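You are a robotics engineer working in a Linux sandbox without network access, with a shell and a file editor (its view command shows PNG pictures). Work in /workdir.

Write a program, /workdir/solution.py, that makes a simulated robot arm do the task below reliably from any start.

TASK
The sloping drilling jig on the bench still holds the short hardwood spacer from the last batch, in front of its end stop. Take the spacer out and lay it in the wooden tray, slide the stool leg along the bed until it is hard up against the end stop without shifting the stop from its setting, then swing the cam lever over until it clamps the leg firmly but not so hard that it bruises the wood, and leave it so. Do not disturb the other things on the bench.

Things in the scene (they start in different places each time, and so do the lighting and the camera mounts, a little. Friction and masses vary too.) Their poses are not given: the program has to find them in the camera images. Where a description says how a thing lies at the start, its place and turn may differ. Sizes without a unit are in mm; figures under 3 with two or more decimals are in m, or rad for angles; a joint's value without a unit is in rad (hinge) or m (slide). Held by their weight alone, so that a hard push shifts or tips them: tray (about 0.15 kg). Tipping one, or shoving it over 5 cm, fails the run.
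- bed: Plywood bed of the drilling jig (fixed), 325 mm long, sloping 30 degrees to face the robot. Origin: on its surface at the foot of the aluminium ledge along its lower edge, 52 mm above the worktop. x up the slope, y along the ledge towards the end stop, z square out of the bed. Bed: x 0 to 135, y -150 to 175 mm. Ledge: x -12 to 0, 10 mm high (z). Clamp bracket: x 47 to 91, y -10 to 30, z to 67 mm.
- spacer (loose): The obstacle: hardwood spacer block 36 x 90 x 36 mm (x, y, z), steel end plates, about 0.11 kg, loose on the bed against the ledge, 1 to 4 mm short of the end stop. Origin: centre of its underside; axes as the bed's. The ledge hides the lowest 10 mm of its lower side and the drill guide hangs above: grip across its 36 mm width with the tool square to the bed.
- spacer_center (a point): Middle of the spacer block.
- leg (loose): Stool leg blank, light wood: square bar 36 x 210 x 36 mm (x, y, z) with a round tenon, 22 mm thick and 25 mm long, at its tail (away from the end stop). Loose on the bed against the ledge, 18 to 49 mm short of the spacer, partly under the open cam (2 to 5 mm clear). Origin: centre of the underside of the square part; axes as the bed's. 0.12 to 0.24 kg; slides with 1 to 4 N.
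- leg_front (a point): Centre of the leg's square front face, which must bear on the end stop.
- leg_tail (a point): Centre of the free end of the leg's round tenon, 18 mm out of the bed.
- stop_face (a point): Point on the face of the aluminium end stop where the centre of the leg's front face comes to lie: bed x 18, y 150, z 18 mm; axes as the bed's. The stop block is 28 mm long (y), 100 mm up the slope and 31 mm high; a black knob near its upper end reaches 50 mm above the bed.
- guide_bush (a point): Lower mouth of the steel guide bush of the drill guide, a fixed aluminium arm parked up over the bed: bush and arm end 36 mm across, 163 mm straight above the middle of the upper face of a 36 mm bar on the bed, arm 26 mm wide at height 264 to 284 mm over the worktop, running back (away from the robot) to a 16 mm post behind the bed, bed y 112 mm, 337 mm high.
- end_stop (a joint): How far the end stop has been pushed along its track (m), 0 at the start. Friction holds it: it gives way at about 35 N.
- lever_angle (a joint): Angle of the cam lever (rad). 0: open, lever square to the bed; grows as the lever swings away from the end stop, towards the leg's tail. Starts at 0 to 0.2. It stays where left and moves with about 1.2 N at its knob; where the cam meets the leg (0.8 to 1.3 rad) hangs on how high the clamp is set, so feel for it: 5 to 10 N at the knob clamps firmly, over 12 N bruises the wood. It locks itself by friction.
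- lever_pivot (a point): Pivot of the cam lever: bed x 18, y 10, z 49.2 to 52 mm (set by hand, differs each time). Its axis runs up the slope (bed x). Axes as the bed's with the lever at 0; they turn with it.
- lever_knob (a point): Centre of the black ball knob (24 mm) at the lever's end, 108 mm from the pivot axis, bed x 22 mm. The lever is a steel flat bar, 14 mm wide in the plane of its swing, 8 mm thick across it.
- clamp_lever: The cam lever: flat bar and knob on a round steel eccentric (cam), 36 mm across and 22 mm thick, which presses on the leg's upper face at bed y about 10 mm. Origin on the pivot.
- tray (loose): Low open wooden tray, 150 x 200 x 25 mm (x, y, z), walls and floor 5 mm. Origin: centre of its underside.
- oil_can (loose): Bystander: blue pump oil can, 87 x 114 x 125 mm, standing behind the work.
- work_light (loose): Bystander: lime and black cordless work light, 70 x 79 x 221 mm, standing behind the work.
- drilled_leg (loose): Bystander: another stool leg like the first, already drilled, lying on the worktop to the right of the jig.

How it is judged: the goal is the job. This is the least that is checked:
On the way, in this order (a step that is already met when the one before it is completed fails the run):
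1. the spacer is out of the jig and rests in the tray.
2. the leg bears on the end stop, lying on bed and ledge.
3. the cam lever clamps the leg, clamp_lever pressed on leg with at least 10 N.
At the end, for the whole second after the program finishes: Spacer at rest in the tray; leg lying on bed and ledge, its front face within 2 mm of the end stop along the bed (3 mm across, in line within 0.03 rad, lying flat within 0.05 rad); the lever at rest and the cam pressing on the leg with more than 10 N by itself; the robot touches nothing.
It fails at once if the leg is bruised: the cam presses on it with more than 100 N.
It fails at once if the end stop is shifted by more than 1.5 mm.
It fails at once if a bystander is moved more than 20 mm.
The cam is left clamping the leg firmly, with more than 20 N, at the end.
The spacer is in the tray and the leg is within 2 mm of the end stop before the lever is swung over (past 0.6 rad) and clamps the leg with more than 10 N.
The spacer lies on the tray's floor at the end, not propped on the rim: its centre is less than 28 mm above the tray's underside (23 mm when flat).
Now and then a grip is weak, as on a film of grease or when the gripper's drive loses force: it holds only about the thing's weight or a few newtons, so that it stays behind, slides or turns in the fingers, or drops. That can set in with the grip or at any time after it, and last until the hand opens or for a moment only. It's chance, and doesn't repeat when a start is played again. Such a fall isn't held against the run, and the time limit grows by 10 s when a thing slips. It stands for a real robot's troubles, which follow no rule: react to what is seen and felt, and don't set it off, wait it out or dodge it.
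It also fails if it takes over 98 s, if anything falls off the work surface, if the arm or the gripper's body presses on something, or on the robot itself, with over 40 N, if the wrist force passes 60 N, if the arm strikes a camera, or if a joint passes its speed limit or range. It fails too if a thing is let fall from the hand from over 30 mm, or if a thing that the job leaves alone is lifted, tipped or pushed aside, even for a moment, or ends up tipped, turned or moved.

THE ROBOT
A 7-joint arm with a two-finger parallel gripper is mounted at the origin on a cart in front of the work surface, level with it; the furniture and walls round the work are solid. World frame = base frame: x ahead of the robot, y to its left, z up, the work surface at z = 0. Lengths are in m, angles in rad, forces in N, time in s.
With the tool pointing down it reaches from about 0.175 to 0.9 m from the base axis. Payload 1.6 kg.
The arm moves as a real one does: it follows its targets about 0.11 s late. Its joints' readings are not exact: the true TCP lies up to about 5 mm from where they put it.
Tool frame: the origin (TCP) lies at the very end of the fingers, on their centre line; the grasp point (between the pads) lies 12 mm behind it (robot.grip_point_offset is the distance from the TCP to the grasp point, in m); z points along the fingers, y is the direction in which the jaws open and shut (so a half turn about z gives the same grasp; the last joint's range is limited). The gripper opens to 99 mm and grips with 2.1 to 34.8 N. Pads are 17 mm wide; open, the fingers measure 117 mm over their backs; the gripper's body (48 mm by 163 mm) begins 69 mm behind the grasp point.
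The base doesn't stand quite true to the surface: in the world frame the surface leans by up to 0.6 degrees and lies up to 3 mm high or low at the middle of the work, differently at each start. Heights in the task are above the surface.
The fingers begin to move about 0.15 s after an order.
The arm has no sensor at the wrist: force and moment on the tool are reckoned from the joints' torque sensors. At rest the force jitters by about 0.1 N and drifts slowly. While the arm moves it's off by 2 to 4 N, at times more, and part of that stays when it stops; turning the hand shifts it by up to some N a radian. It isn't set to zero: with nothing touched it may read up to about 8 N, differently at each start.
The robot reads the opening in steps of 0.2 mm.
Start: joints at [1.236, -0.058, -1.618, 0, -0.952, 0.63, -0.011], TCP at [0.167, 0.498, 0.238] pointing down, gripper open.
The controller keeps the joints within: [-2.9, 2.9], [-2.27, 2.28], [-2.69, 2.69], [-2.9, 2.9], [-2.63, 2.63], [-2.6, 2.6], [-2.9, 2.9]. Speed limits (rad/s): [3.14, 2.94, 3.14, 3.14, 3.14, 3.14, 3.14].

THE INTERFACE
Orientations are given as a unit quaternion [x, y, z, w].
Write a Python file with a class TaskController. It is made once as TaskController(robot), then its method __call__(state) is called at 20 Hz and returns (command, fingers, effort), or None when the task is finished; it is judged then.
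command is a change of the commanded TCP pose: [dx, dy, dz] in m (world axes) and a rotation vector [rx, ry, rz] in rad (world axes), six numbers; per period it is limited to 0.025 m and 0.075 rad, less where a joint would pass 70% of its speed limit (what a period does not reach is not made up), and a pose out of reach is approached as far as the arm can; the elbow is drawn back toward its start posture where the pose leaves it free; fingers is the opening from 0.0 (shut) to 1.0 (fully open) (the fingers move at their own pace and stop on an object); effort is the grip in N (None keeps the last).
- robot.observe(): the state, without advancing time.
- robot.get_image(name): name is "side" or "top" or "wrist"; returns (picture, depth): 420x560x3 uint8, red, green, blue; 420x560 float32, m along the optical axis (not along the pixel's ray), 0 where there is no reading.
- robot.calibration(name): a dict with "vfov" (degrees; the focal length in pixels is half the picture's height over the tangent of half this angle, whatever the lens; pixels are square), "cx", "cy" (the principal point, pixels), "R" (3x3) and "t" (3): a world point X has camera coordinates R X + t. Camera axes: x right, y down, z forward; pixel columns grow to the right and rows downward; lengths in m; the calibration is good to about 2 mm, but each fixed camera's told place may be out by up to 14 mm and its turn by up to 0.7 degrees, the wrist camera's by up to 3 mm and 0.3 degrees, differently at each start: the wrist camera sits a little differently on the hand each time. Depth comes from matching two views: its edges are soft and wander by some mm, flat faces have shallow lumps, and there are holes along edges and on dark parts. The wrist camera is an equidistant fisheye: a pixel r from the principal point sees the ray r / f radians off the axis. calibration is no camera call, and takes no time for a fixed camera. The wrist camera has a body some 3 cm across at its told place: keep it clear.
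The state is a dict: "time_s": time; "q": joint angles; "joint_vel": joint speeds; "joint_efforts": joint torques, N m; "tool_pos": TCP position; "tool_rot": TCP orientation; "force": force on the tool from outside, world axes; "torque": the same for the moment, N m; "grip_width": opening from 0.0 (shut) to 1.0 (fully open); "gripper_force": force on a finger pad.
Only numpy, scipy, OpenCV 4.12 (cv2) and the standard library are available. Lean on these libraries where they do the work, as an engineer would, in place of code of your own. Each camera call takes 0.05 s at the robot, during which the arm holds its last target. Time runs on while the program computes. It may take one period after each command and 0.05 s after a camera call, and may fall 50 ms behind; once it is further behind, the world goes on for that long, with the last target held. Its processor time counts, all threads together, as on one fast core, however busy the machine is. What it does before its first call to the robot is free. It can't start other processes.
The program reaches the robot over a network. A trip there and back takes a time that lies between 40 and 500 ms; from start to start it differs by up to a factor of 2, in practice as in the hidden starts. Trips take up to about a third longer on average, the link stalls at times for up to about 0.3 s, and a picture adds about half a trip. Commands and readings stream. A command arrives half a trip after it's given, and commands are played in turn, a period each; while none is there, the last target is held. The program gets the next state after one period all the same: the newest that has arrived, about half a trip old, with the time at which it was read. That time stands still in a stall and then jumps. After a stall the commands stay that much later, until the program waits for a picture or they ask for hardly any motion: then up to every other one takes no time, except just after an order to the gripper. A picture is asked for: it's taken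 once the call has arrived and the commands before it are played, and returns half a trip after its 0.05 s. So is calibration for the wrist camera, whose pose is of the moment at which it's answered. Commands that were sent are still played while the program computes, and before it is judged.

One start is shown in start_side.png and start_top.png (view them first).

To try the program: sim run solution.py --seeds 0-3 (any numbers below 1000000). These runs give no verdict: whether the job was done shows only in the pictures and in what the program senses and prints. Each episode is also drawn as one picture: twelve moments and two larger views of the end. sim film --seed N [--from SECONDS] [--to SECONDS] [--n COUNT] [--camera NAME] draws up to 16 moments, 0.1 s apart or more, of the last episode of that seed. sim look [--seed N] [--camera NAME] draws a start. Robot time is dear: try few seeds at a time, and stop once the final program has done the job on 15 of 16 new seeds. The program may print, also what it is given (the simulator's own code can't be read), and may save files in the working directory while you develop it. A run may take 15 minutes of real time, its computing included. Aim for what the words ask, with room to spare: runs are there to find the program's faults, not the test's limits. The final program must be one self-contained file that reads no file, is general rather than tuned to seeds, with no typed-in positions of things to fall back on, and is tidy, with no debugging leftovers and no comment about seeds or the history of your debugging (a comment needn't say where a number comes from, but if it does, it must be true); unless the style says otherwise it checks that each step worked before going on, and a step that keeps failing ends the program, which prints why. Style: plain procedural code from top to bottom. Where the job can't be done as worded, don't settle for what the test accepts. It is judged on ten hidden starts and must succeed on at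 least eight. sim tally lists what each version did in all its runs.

```bash
cd /workdir; ls -la; sim --help; sim run --help; sim look --help; sim film --help; nproc; python3 -V
```

View /workdir/start_side.png

View /workdir/start_top.png

```text
total 588
drwxr-xr-x  3 agent agent   4096 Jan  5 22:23 .
drwxr-xr-x 23 root  root    4096 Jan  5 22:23 ..
drwxr-xr-x  2 agent agent   4096 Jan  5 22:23 pics
-rw-r--r--  1 agent agent 349357 Jan  1  1970 start_side.png
-rw-r--r--  1 agent agent 235897 Jan  1  1970 start_top.png
usage: sim [-h] {run,look,film,tally} ...

positional arguments:
  {run,look,film,tally}

options:
  -h, --help            show this help message and exit
usage: sim run [-h] [--seeds SEEDS] [--film] program

positional arguments:
  program

options:
  -h, --help     show this help message and exit
  --seeds SEEDS
  --film
usage: sim look [-h] [--seed SEED] [--camera CAMERA]

options:
  -h, --help       show this help message and exit
  --seed SEED
  --camera CAMERA
usage: sim film [-h] [--seed SEED] [--from START] [--to STOP] [--n N]
                [--camera CAMERA]

options:
  -h, --help       show this help message and exit
  --seed SEED
  --from START
  --to STOP
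  --n N
  --camera CAMERA
4
Python 3.13.15
```

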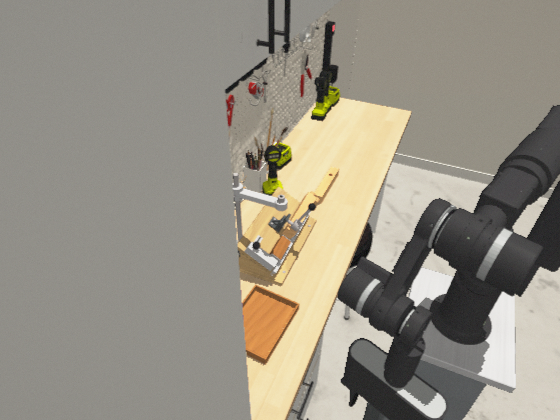

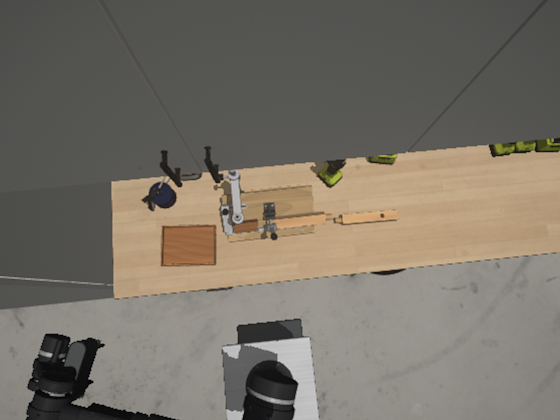

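```bash
cd /workdir; for s in 1 2 3; do sim look --seed $s; done; sim look --seed 1 --camera wrist; ls pics; sim tally; python3 -c "import matplotlib; print('mpl')"; python3 -c "import cv2,scipy; print(scipy.__version__)"; pip list 2>/dev/null
```

```text
picture: /workdir/pics/look_1.png
picture: /workdir/pics/look_2.png
picture: /workdir/pics/look_3.png
picture: /workdir/pics/look_4.png
look_1.png
look_2.png
look_3.png
look_4.png
no runs yet
1.16.1
Traceback (most recent call last):
  File "<string>", line 1, in <module>
    import matplotlib; print('mpl')
    ^^^^^^^^^^^^^^^^^
ModuleNotFoundError: No module named 'matplotlib'
```

View /workdir/pics/look_1.png

View /workdir/pics/look_2.png

View /workdir/pics/look_3.png

View /workdir/pics/look_4.png

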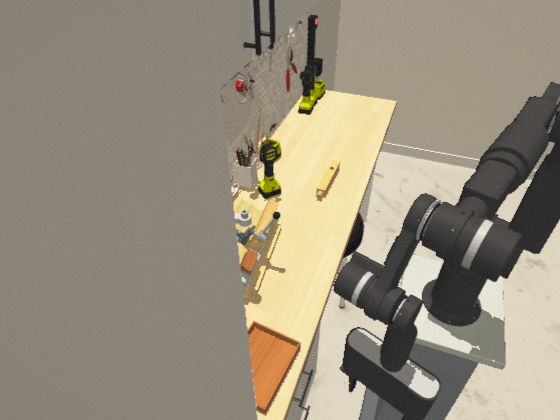

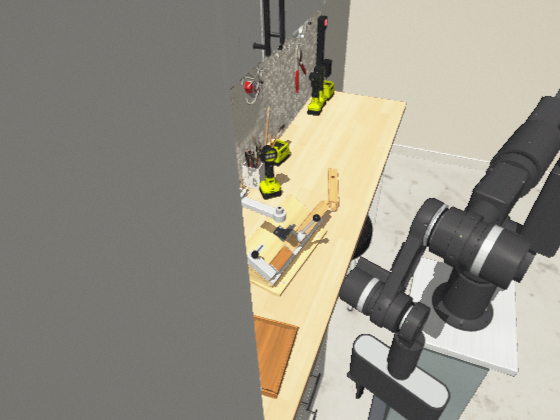

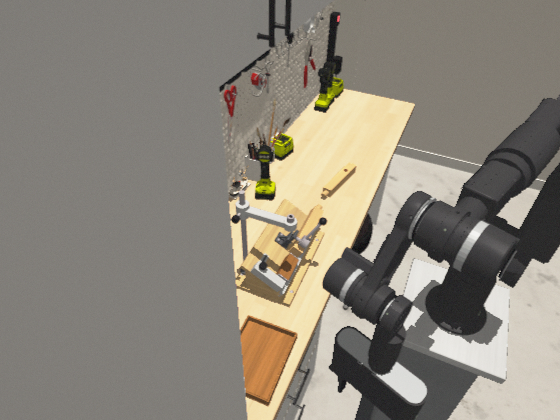

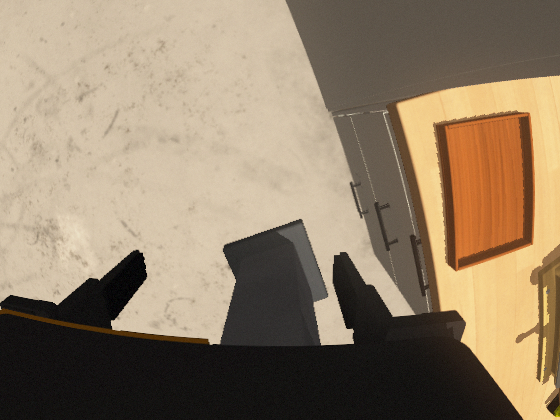

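```bash
cd /workdir; mkdir -p data; cat > probe0.py <<'E'
import numpy as np, pickle, time, glob
class TaskController:
    def __init__(s, robot):
        s.r=robot
    def __call__(s, st):
        d={'state':st}
        np.set_printoptions(precision=4,suppress=True)
        print(st, s.r.grip_point_offset, [a for a in dir(s.r) if not a.startswith('_')])
        for n in ('top','side','wrist'):
            d[n]=s.r.get_image(n)+(s.r.calibration(n),)
            c=d[n][2]; print(n,c,-np.array(c['R']).T@c['t'], s.r.observe()['time_s'])
        k='%d'%(abs(d['top'][2]['t'][0])*1e6)
        print('saved',k)
        pickle.dump(d,open('/workdir/data/p0_%s.pkl'%k,'wb'))
        return None
E
sim run probe0.py --seeds 0-5; ls data
```

```text
seed 0: ran (2.37 s)
  peaks (forces smoothed over 0.04 s; joint_speed as a share of its limit): {'wrist_N': 0.02, 'joint_speed': 0.0}
  printed:
    {'time_s': 0.0, 'q': array([ 1.2357, -0.0572, -1.6177,  0.0001, -0.9519,  0.6298, -0.0113]), 'joint_vel': array([-0.001 , -0.0003, -0.0016,  0.0003,  0.0016,  0.0015, -0.0003]), 'joint_efforts': array([  0.4829, -21.6655,  23.5809,  -0.3131,   0.3193,   1.1716,
             0.1966]), 'tool_pos': array([0.167 , 0.4976, 0.2383]), 'tool_rot': array([-0.5839,  0.8119, -0.0001, -0.0003]), 'force': array([ 2.4325,  3.0943, -5.0821]), 'torque': array([ 0.6612, -0.2165,  0.1825]), 'gripper_force': 0.0, 'grip_width': 0.9988700564971751} 0.0115 ['IKError', 'calibration', 'get_image', 'grip_point_offset', 'observe']
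    top {'vfov': 54.42667658604297, 'cx': 277.03893715177225, 'cy': 210.97115448950657, 'R': array([[-0.01  , -0.9999, -0.0052],
           [-0.9801,  0.0108, -0.198 ],
           [ 0.1981,  0.0031, -0.9802]]), 't': array([-0.0466,  0.6216,  1.431 ])} [ 0.3253 -0.0577  1.5255] 0.2167
    side {'vfov': 54.297010594640746, 'cx': 282.1337991062155, 'cy': 202.37745148420072, 'R': array([[-0.9295, -0.3686, -0.0087],
           [-0.2319,  0.6027, -0.7636],
           [ 0.2867, -0.7077, -0.6457]]), 't': array([0.5057, 0.3003, 1.2099])} [0.1928 0.8618 1.0149] 0.5167
    wrist {'vfov': 65.70646984690485, 'cx': 281.27878642559085, 'cy': 207.3589577746873, 'R': array([[ 0.9481, -0.3179,  0.0005],
           [-0.3064, -0.9134,  0.2679],
           [-0.0847, -0.2542, -0.9634]]), 't': array([-0.0216,  0.4713,  0.5341])} [0.2102 0.5594 0.3883] 0.9833
    saved 46587
seed 1: ran (2.38 s)
  peaks (forces smoothed over 0.04 s; joint_speed as a share of its limit): {'wrist_N': 0.02, 'joint_speed': 0.0}
  printed:
    {'time_s': 0.0, 'q': array([ 1.2357, -0.0576, -1.6185,  0.0001, -0.9519,  0.6298, -0.0113]), 'joint_vel': array([-0.0007, -0.0001,  0.0006,  0.0008,  0.0014,  0.0012,  0.0008]), 'joint_efforts': array([  0.3161, -20.6282,  22.7465,  -0.1899,   2.5401,  -0.5037,
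             0.2112]), 'tool_pos': array([0.1669, 0.4973, 0.238 ]), 'tool_rot': array([-0.5839,  0.8118, -0.0003, -0.0005]), 'force': array([ 0.024 , -4.0771, -1.3409]), 'torque': array([-0.0119, -0.0779,  0.2057]), 'gripper_force': 0.0, 'grip_width': 0.9988700564971751} 0.0115 ['IKError', 'calibration', 'get_image', 'grip_point_offset', 'observe']
    top {'vfov': 54.42667658604297, 'cx': 277.03893715177225, 'cy': 210.97115448950657, 'R': array([[-0.0188, -0.9998, -0.0017],
           [-0.9856,  0.0188, -0.1679],
           [ 0.1679, -0.0015, -0.9858]]), 't': array([-0.0474,  0.578 ,  1.4373])} [ 0.3275 -0.0561  1.5139] 0.2167
    side {'vfov': 54.297010594640746, 'cx': 282.1337991062155, 'cy': 202.37745148420072, 'R': array([[-0.9373, -0.3484,  0.0055],
           [-0.2311,  0.6097, -0.7582],
           [ 0.2607, -0.7119, -0.652 ]]), 't': array([0.5034, 0.3025, 1.2377])} [0.219  0.8721 1.0336] 0.5333
    wrist {'vfov': 65.70646984690485, 'cx': 281.27878642559085, 'cy': 207.3589577746873, 'R': array([[ 0.9481, -0.3179,  0.0005],
           [-0.3063, -0.9133,  0.2683],
           [-0.0849, -0.2546, -0.9633]]), 't': array([-0.0216,  0.4709,  0.534 ])} [0.2101 0.5592 0.388 ] 1.0
    saved 47388
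seed 2: ran (2.0 s)
  peaks (forces smoothed over 0.04 s; joint_speed as a share of its limit): {'wrist_N': 0.02, 'joint_speed': 0.0}
  printed:
    {'time_s': 0.0, 'q': array([ 1.2357, -0.0576, -1.6185,  0.0001, -0.952 ,  0.6298, -0.0113]), 'joint_vel': array([ 0.0004,  0.0003,  0.0004, -0.0007,  0.0013,  0.0007,  0.    ]), 'joint_efforts': array([ -0.03  , -23.1416,  23.79  ,  -0.2303,   2.0196,  -0.0956,
             0.0479]), 'tool_pos': array([0.1669, 0.4973, 0.238 ]), 'tool_rot': array([-0.5839,  0.8118, -0.0003, -0.0005]), 'force': array([-0.196 , -0.6269, -4.6613]), 'torque': array([-0.1244, -0.3246,  0.0463]), 'gripper_force': 0.0, 'grip_width': 0.9988700564971751} 0.0115 ['IKError', 'calibration', 'get_image', 'grip_point_offset', 'observe']
    top {'vfov': 54.42667658604297, 'cx': 277.03893715177225, 'cy': 210.97115448950657, 'R': array([[-0.0301, -0.9994, -0.0176],
           [-0.9795,  0.033 , -0.1989],
           [ 0.1994,  0.0112, -0.9799]]), 't': array([-0.0425,  0.6099,  1.4573])} [ 0.3055 -0.079   1.5485] 0.1417
    side {'vfov': 54.297010594640746, 'cx': 282.1337991062155, 'cy': 202.37745148420072, 'R': array([[-0.9277, -0.3722, -0.03  ],
           [-0.2234,  0.6176, -0.7541],
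           [ 0.2992, -0.6928, -0.6561]]), 't': array([0.5529, 0.2933, 1.2119])} [0.2159 0.8643 1.0329] 0.35
    wrist {'vfov': 65.70646984690485, 'cx': 281.27878642559085, 'cy': 207.3589577746873, 'R': array([[ 0.9481, -0.3179,  0.0005],
           [-0.3063, -0.9133,  0.2683],
           [-0.0849, -0.2545, -0.9633]]), 't': array([-0.0216,  0.4709,  0.534 ])} [0.2101 0.5592 0.388 ] 0.65
    saved 42516
seed 3: ran (2.07 s)
  peaks (forces smoothed over 0.04 s; joint_speed as a share of its limit): {'wrist_N': 0.02, 'joint_speed': 0.0}
  printed:
    {'time_s': 0.0, 'q': array([ 1.2357, -0.0572, -1.6177,  0.0001, -0.9519,  0.6298, -0.0113]), 'joint_vel': array([ 0.0001,  0.0005, -0.    , -0.0004, -0.0008, -0.0012,  0.0002]), 'joint_efforts': array([  0.9158, -18.5274,  21.1504,  -0.093 ,   1.0479,   0.1868,
             0.0573]), 'tool_pos': array([0.167 , 0.4976, 0.2383]), 'tool_rot': array([-0.5839,  0.8118, -0.0002, -0.0003]), 'force': array([1.8032, 0.7414, 1.6306]), 'torque': array([-0.0122, -0.0851,  0.0395]), 'gripper_force': 0.0, 'grip_width': 0.9988700564971751} 0.0115 ['IKError', 'calibration', 'get_image', 'grip_point_offset', 'observe']
    top {'vfov': 54.42667658604297, 'cx': 277.03893715177225, 'cy': 210.97115448950657, 'R': array([[-0.012 , -0.9999, -0.0033],
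           [-0.9813,  0.0124, -0.1921],
           [ 0.1922,  0.0009, -0.9814]]), 't': array([-0.0639,  0.5979,  1.4502])} [ 0.3072 -0.0726  1.5378] 0.1667
    side {'vfov': 54.297010594640746, 'cx': 282.1337991062155, 'cy': 202.37745148420072, 'R': array([[-0.9116, -0.4109,  0.0128],
           [-0.2748,  0.5859, -0.7624],
           [ 0.3058, -0.6985, -0.647 ]]), 't': array([0.5101, 0.3198, 1.2131])} [0.1819 0.8696 1.0221] 0.375
    wrist {'vfov': 65.70646984690485, 'cx': 281.27878642559085, 'cy': 207.3589577746873, 'R': array([[ 0.9481, -0.3179,  0.0005],
           [-0.3064, -0.9134,  0.2679],
           [-0.0847, -0.2542, -0.9634]]), 't': array([-0.0216,  0.4713,  0.5341])} [0.2102 0.5594 0.3883] 0.7167
    saved 63904
seed 4: ran (2.03 s)
  peaks (forces smoothed over 0.04 s; joint_speed as a share of its limit): {'wrist_N': 0.02, 'joint_speed': 0.0}
  printed:
    {'time_s': 0.0, 'q': array([ 1.2357, -0.0572, -1.6177,  0.0001, -0.9519,  0.6298, -0.0113]), 'joint_vel': array([-0.0002, -0.0004, -0.0002, -0.0005,  0.0011,  0.0009, -0.    ]), 'joint_efforts': array([ -2.9115, -19.7053,  24.1904,  -2.3515,   2.7747,  -0.857 ,
             0.3165]), 'tool_pos': array([0.167 , 0.4976, 0.2383]), 'tool_rot': array([-0.5839,  0.8118, -0.0002, -0.0003]), 'force': array([-5.3368, -1.1274, -1.2229]), 'torque': array([-0.2274,  0.7812,  0.3339]), 'gripper_force': 0.0, 'grip_width': 0.9988700564971751} 0.0115 ['IKError', 'calibration', 'get_image', 'grip_point_offset', 'observe']
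    top {'vfov': 54.42667658604297, 'cx': 277.03893715177225, 'cy': 210.97115448950657, 'R': array([[-0.0771, -0.997 , -0.0047],
           [-0.9779,  0.0766, -0.1943],
           [ 0.1941, -0.0104, -0.9809]]), 't': array([-0.0247,  0.6181,  1.4165])} [ 0.3276 -0.0572  1.5095] 0.1583
    side {'vfov': 54.297010594640746, 'cx': 282.1337991062155, 'cy': 202.37745148420072, 'R': array([[-0.9154, -0.4014,  0.0291],
           [-0.2785,  0.5795, -0.7659],
           [ 0.2906, -0.7092, -0.6423]]), 't': array([0.5077, 0.3449, 1.2239])} [0.2052 0.8719 1.0355] 0.3583
    wrist {'vfov': 65.70646984690485, 'cx': 281.27878642559085, 'cy': 207.3589577746873, 'R': array([[ 0.9481, -0.3179,  0.0005],
           [-0.3064, -0.9134,  0.2679],
           [-0.0847, -0.2542, -0.9634]]), 't': array([-0.0216,  0.4713,  0.5341])} [0.2102 0.5594 0.3883] 0.6833
    saved 24706
seed 5: ran (2.18 s)
  peaks (forces smoothed over 0.04 s; joint_speed as a share of its limit): {'wrist_N': 0.02, 'joint_speed': 0.0}
  printed:
    {'time_s': 0.0, 'q': array([ 1.2357, -0.0576, -1.6185,  0.    , -0.9519,  0.6298, -0.0113]), 'joint_vel': array([-0.0005, -0.0008,  0.0007,  0.0001, -0.0004, -0.0013, -0.0006]), 'joint_efforts': array([  1.244 , -21.9566,  23.408 ,  -0.0944,   3.3906,  -1.4981,
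            -0.6581]), 'tool_pos': array([0.1669, 0.4973, 0.238 ]), 'tool_rot': array([-0.5839,  0.8118, -0.0003, -0.0004]), 'force': array([ 0.0504, -3.4002, -0.9026]), 'torque': array([-1.0936,  0.1648, -0.6662]), 'gripper_force': 0.0, 'grip_width': 0.9988700564971751} 0.0115 ['IKError', 'calibration', 'get_image', 'grip_point_offset', 'observe']
    top {'vfov': 54.42667658604297, 'cx': 277.03893715177225, 'cy': 210.97115448950657, 'R': array([[-0.0418, -0.9991, -0.012 ],
           [-0.9776,  0.0433, -0.2061],
           [ 0.2065,  0.0031, -0.9785]]), 't': array([-0.0435,  0.6093,  1.4425])} [ 0.296  -0.0743  1.5365] 0.1833
    side {'vfov': 54.297010594640746, 'cx': 282.1337991062155, 'cy': 202.37745148420072, 'R': array([[-0.9349, -0.3541, -0.0226],
           [-0.2206,  0.63  , -0.7446],
           [ 0.2779, -0.6912, -0.6671]]), 't': array([0.5279, 0.2772, 1.2146])} [0.2172 0.8518 1.0286] 0.4333
    wrist {'vfov': 65.70646984690485, 'cx': 281.27878642559085, 'cy': 207.3589577746873, 'R': array([[ 0.9481, -0.3179,  0.0005],
           [-0.3063, -0.9133,  0.2683],
           [-0.0849, -0.2545, -0.9633]]), 't': array([-0.0216,  0.4709,  0.534 ])} [0.2101 0.5592 0.388 ] 0.8167
    saved 43497
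6 run
p0_24706.pkl
p0_42516.pkl
p0_43497.pkl
p0_46587.pkl
p0_47388.pkl
p0_63904.pkl
```

```bash
cd /workdir; cat > lib.py <<'E'
import numpy as np, cv2, pickle
from scipy.spatial.transform import Rotation as Rot
np.set_printoptions(precision=4,suppress=True,linewidth=160)
def cloud(dep,c,fish=False):
    h,w=dep.shape; f=h/2/np.tan(np.radians(c['vfov'])/2)
    u,v=np.meshgrid((np.arange(w)-c['cx'])/f,(np.arange(h)-c['cy'])/f)
    if fish:
        r=np.hypot(u,v)+1e-9; s=np.tan(r)/r; u=u*s; v=v*s
    P=np.stack([u*dep,v*dep,dep],-1)
    return (P-c['t'])@c['R']
def ortho(P,col,x0,x1,y0,y1,res,k=3):
    P=P.reshape(-1,3);col=col.reshape(-1,3)
    H=int((x1-x0)/res);W=int((y1-y0)/res)
    im=np.zeros((H,W,3),np.uint8)
    o=np.argsort(P[:,2]);P=P[o];col=col[o]
    r=((x1-P[:,0])/res).astype(int);c=((y1-P[:,1])/res).astype(int)
    m=(r>=0)&(r<H)&(c>=0)&(c<W)
    for a,b,cc in zip(r[m],c[m],col[m]):
        im[max(a-k//2,0):a-k//2+k,max(b-k//2,0):b-k//2+k]=cc
    return im
def jet(z,a,b):
    return cv2.applyColorMap((np.clip((z-a)/(b-a),0,1)*255).astype(np.uint8),cv2.COLORMAP_TURBO)
E
cat > v0.py <<'E'
from lib import *
rows=[]
for k in [46587,47388,42516,63904,24706,43497]:
    d=pickle.load(open(f'data/p0_{k}.pkl','rb'))
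    im,dep,c=d['top'];P=cloud(dep,c)
    z=jet(P[...,2],-.02,.35); z[dep==0]=0
    rows.append(cv2.resize(np.hstack([im[130:310,90:430,::-1],z[130:310,90:430]]),None,fx=2.5,fy=2.5,interpolation=cv2.INTER_NEAREST))
    st=d['state'];R=Rot.from_quat(st['tool_rot']).as_matrix();c=d['wrist'][2]
    print(R.T@(-c['R'].T@c['t']-st['tool_pos']));print(R.T@c['R'].T)
print(R)
cv2.imwrite('a.png',np.vstack(rows[:3]));cv2.imwrite('b.png',np.vstack(rows[3:]))
d=pickle.load(open(f'data/p0_46587.pkl','rb'))
Ps=[];Cs=[]
for n in ('top','side','wrist'):
    im,dep,c=d[n];P=cloud(dep,c,n=='wrist');Ps.append(P[dep>0]);Cs.append(im[dep>0][:,::-1])
P=np.vstack(Ps);C=np.vstack(Cs)
C=np.maximum(C,60)
a=ortho(P,C,-.3,1.1,-.8,.9,.002,2)
b=ortho(P[:,[2,0,1]]*[1,-1,-1],C,-.2,1.2,-1.1,.3,.002,2)
cv2.imwrite('c.png',np.hstack([a[:699],b[:699]]))
E
python3 v0.py
```

View /workdir/a.png

View /workdir/b.png

View /workdir/c.png

```text
[-0.0722 -0.0213 -0.1501]
[[-0.0004  0.9636  0.2673]
 [-1.     -0.0002 -0.0006]
 [-0.0005 -0.2674  0.9636]]
[-0.0722 -0.0213 -0.1501]
[[-0.0003  0.9636  0.2673]
 [-1.     -0.0002 -0.0006]
 [-0.0005 -0.2673  0.9636]]
[-0.0722 -0.0213 -0.1501]
[[-0.0003  0.9636  0.2673]
 [-1.     -0.0001 -0.0006]
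 [-0.0005 -0.2673  0.9636]]
[-0.0722 -0.0213 -0.1501]
[[-0.0003  0.9636  0.2673]
 [-1.     -0.0002 -0.0006]
 [-0.0005 -0.2673  0.9636]]
[-0.0722 -0.0213 -0.1501]
[[-0.0003  0.9636  0.2673]
 [-1.     -0.0001 -0.0006]
 [-0.0006 -0.2673  0.9636]]
[-0.0722 -0.0213 -0.1501]
[[-0.0003  0.9636  0.2673]
 [-1.     -0.0001 -0.0006]
 [-0.0005 -0.2673  0.9636]]
[[-0.3181 -0.948  -0.0004]
 [-0.948   0.3181 -0.0009]
 [ 0.001   0.0001 -1.    ]]
```

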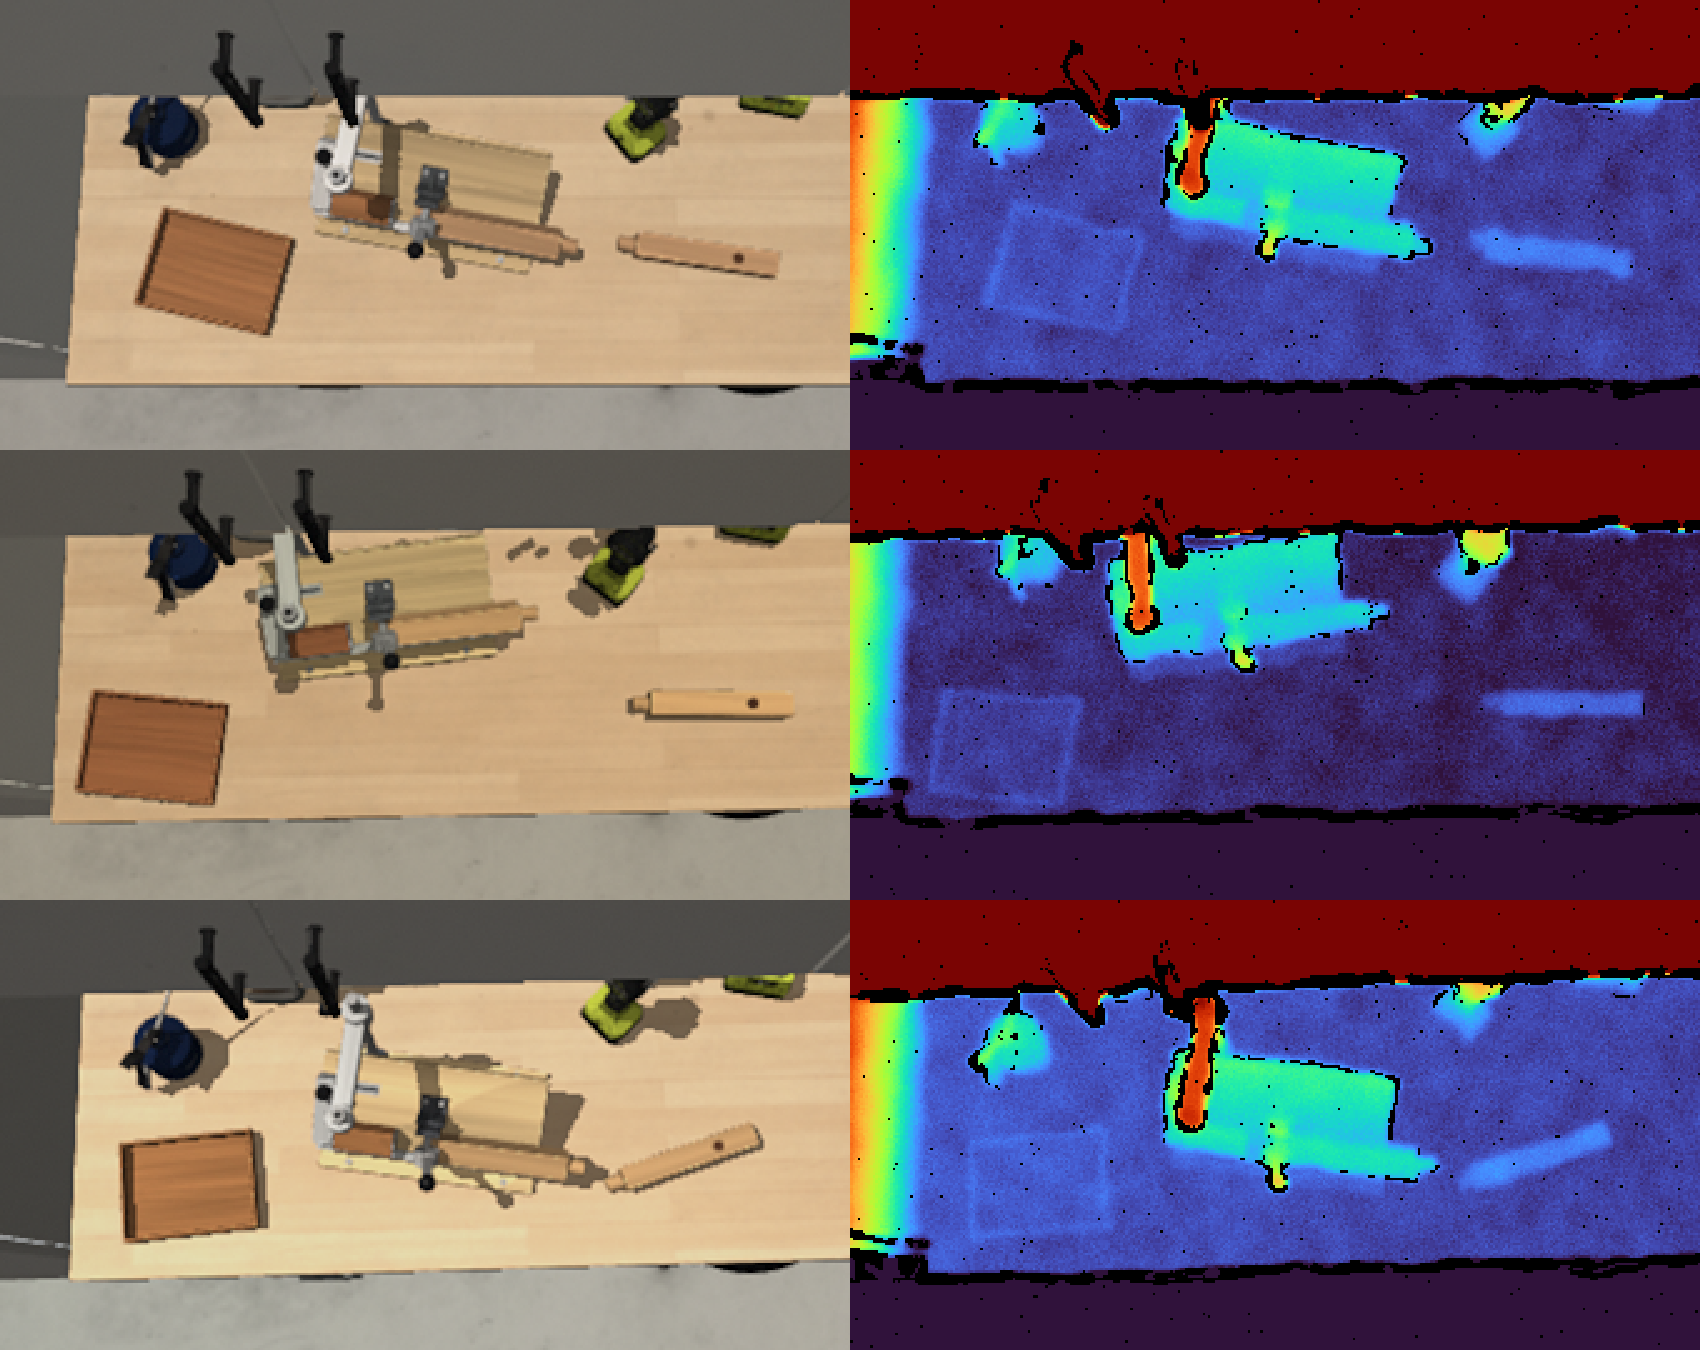

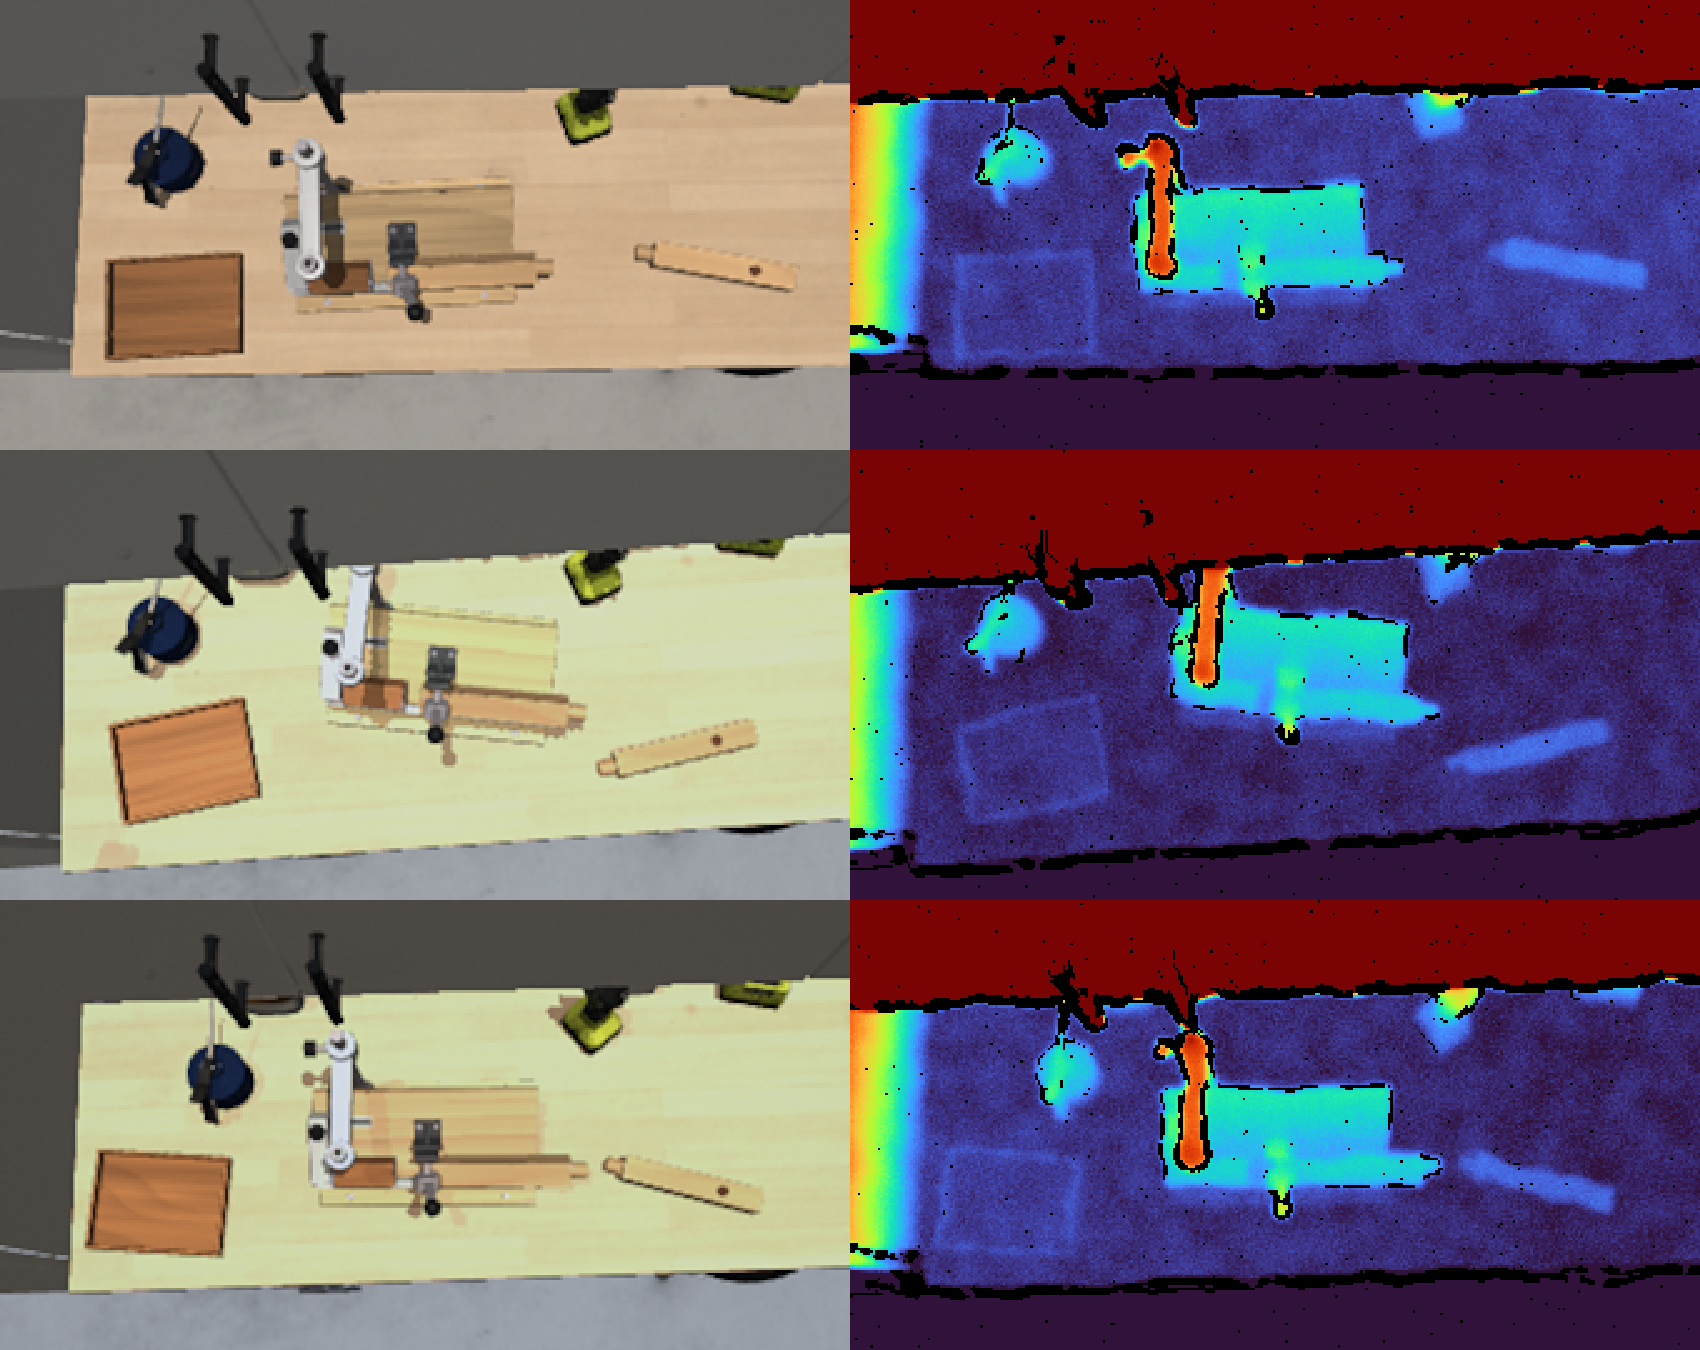

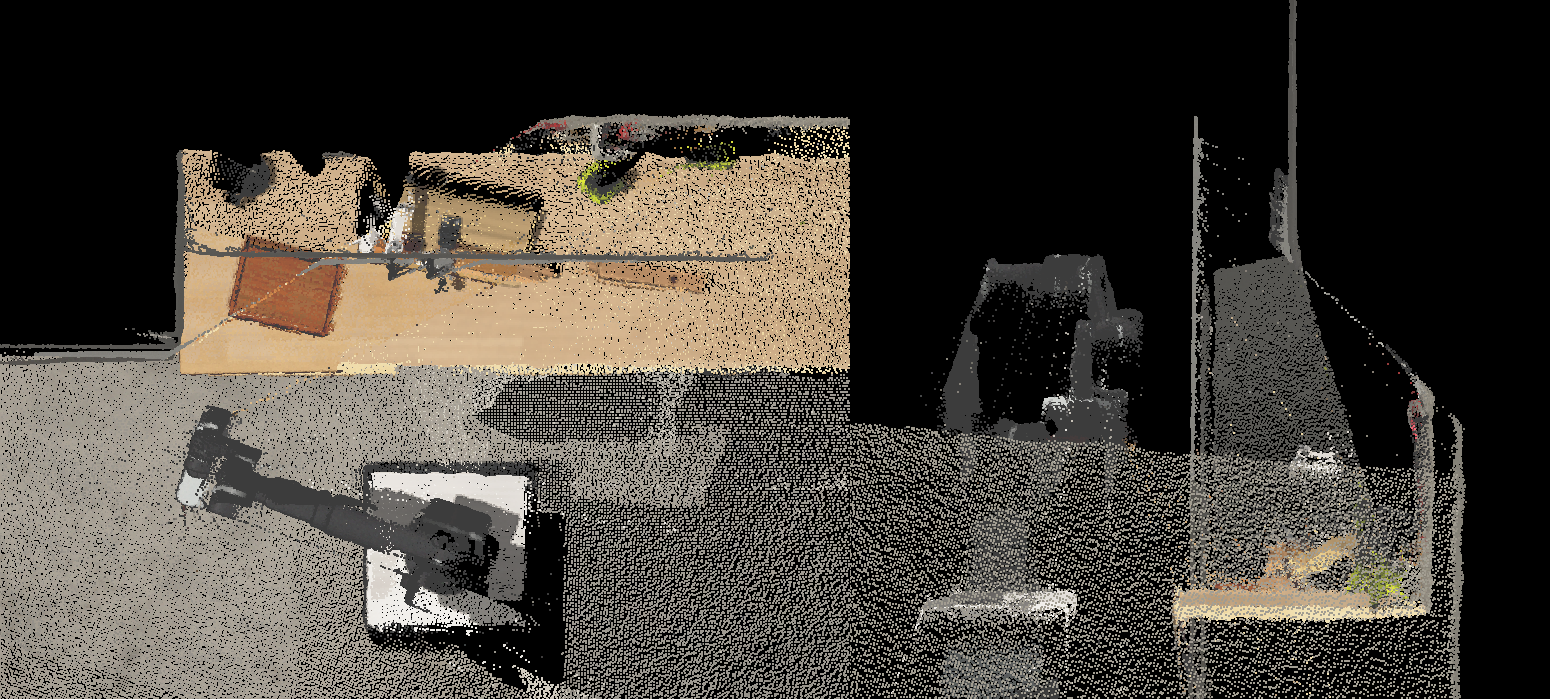

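```bash
cd /workdir; cat > base.py <<'E'
import numpy as np, cv2, pickle
from scipy import ndimage
from scipy.optimize import least_squares
from scipy.spatial.transform import Rotation as Rot
np.set_printoptions(precision=4,suppress=True,linewidth=160)
MM=1e-3
def cloud(dep,c,fish=False):
    h,w=dep.shape; f=h/2/np.tan(np.radians(c['vfov'])/2)
    u,v=np.meshgrid((np.arange(w)-c['cx'])/f,(np.arange(h)-c['cy'])/f)
    if fish:
        r=np.hypot(u,v)+1e-9; s=np.tan(r)/r; u=u*s; v=v*s
    dep=np.where(dep>0,dep,np.nan)
    P=np.stack([u*dep,v*dep,dep],-1)
    return (P-c['t'])@c['R']
def coarse(P):
    z=P[...,2]
    reach=(np.hypot(P[...,0],P[...,1])<0.9)&(P[...,0]>0.25)
    m=reach&(abs(z)<0.03)
    A=np.c_[P[m][:,:2],np.ones(m.sum())][::5];b=z[m][::5]
    pl=least_squares(lambda p:A@p-b,np.zeros(3),loss='cauchy',f_scale=.003).x
    h=z-P[...,:2]@pl[:2]-pl[2]
    m=(reach&(h>.06)&(h<.14)).astype(np.uint8)
    m=cv2.morphologyEx(m,cv2.MORPH_CLOSE,np.ones((3,3)))
    m=cv2.morphologyEx(m,cv2.MORPH_OPEN,np.ones((15,15)))
    lab,n=ndimage.label(m)
    k=np.argmax(np.bincount(lab.ravel())[1:])+1
    Q=P[(lab==k)&(h>.06)&(h<.14)]
    c=Q[:,:2].mean(0)
    g=(h>.255)&(h<.305)&(np.linalg.norm(P[...,:2]-c,axis=-1)<.22)
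    lab,n=ndimage.label(g);k=np.argmax(np.bincount(lab.ravel())[1:])+1
    G=P[lab==k][:,:2]
    ax=np.linalg.svd(G-G.mean(0),full_matrices=False)[2][0];ax*=np.sign(ax[0])
    s=(G-G.mean(0))@ax
    bush=G.mean(0)+ax*(np.percentile(s,1)+.016)
    yaw=np.arctan2(ax[1],ax[0])
    R=Rot.from_euler('ZY',[yaw,-np.pi/6]).as_matrix()
    o=np.r_[bush-(R@[.018,.112,.036])[:2],.052]
    return o,R,yaw
E
cat > v1.py <<'E'
from base import *
for k in [46587,47388,42516,63904,24706,43497]:
    d=pickle.load(open(f'data/p0_{k}.pkl','rb'))
    im,dep,c=d['top'];P=cloud(dep,c);o,R,y=coarse(P);print(o,np.degrees(y))
    m=(P[...,2]>.1)&(P[...,2]<.4)&(P[...,0]>.45)&(P[...,0]<.6)&(P[...,1]>.42);print(' wall',np.percentile(P[m][:,1],[1,50]))
E
python3 v1.py; ls pics
```

```text
[ 0.6006 -0.008   0.052 ] -6.760198353752596
 wall [0.5353 0.5405]
[0.6073 0.0494 0.052 ] 5.102331455828746
 wall [0.551  0.5579]
[ 0.5411 -0.0144  0.052 ] -9.649018385213768
 wall [0.5356 0.5402]
[0.489  0.0146 0.052 ] 0.26431832021912177
 wall [0.5246 0.5309]
[ 0.554  -0.0384  0.052 ] -8.390025862281302
 wall [0.5376 0.5438]
[ 0.5055 -0.0208  0.052 ] -2.9336218575618713
 wall [0.5291 0.5357]
look_1.png
look_2.png
look_3.png
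look_4.png
```

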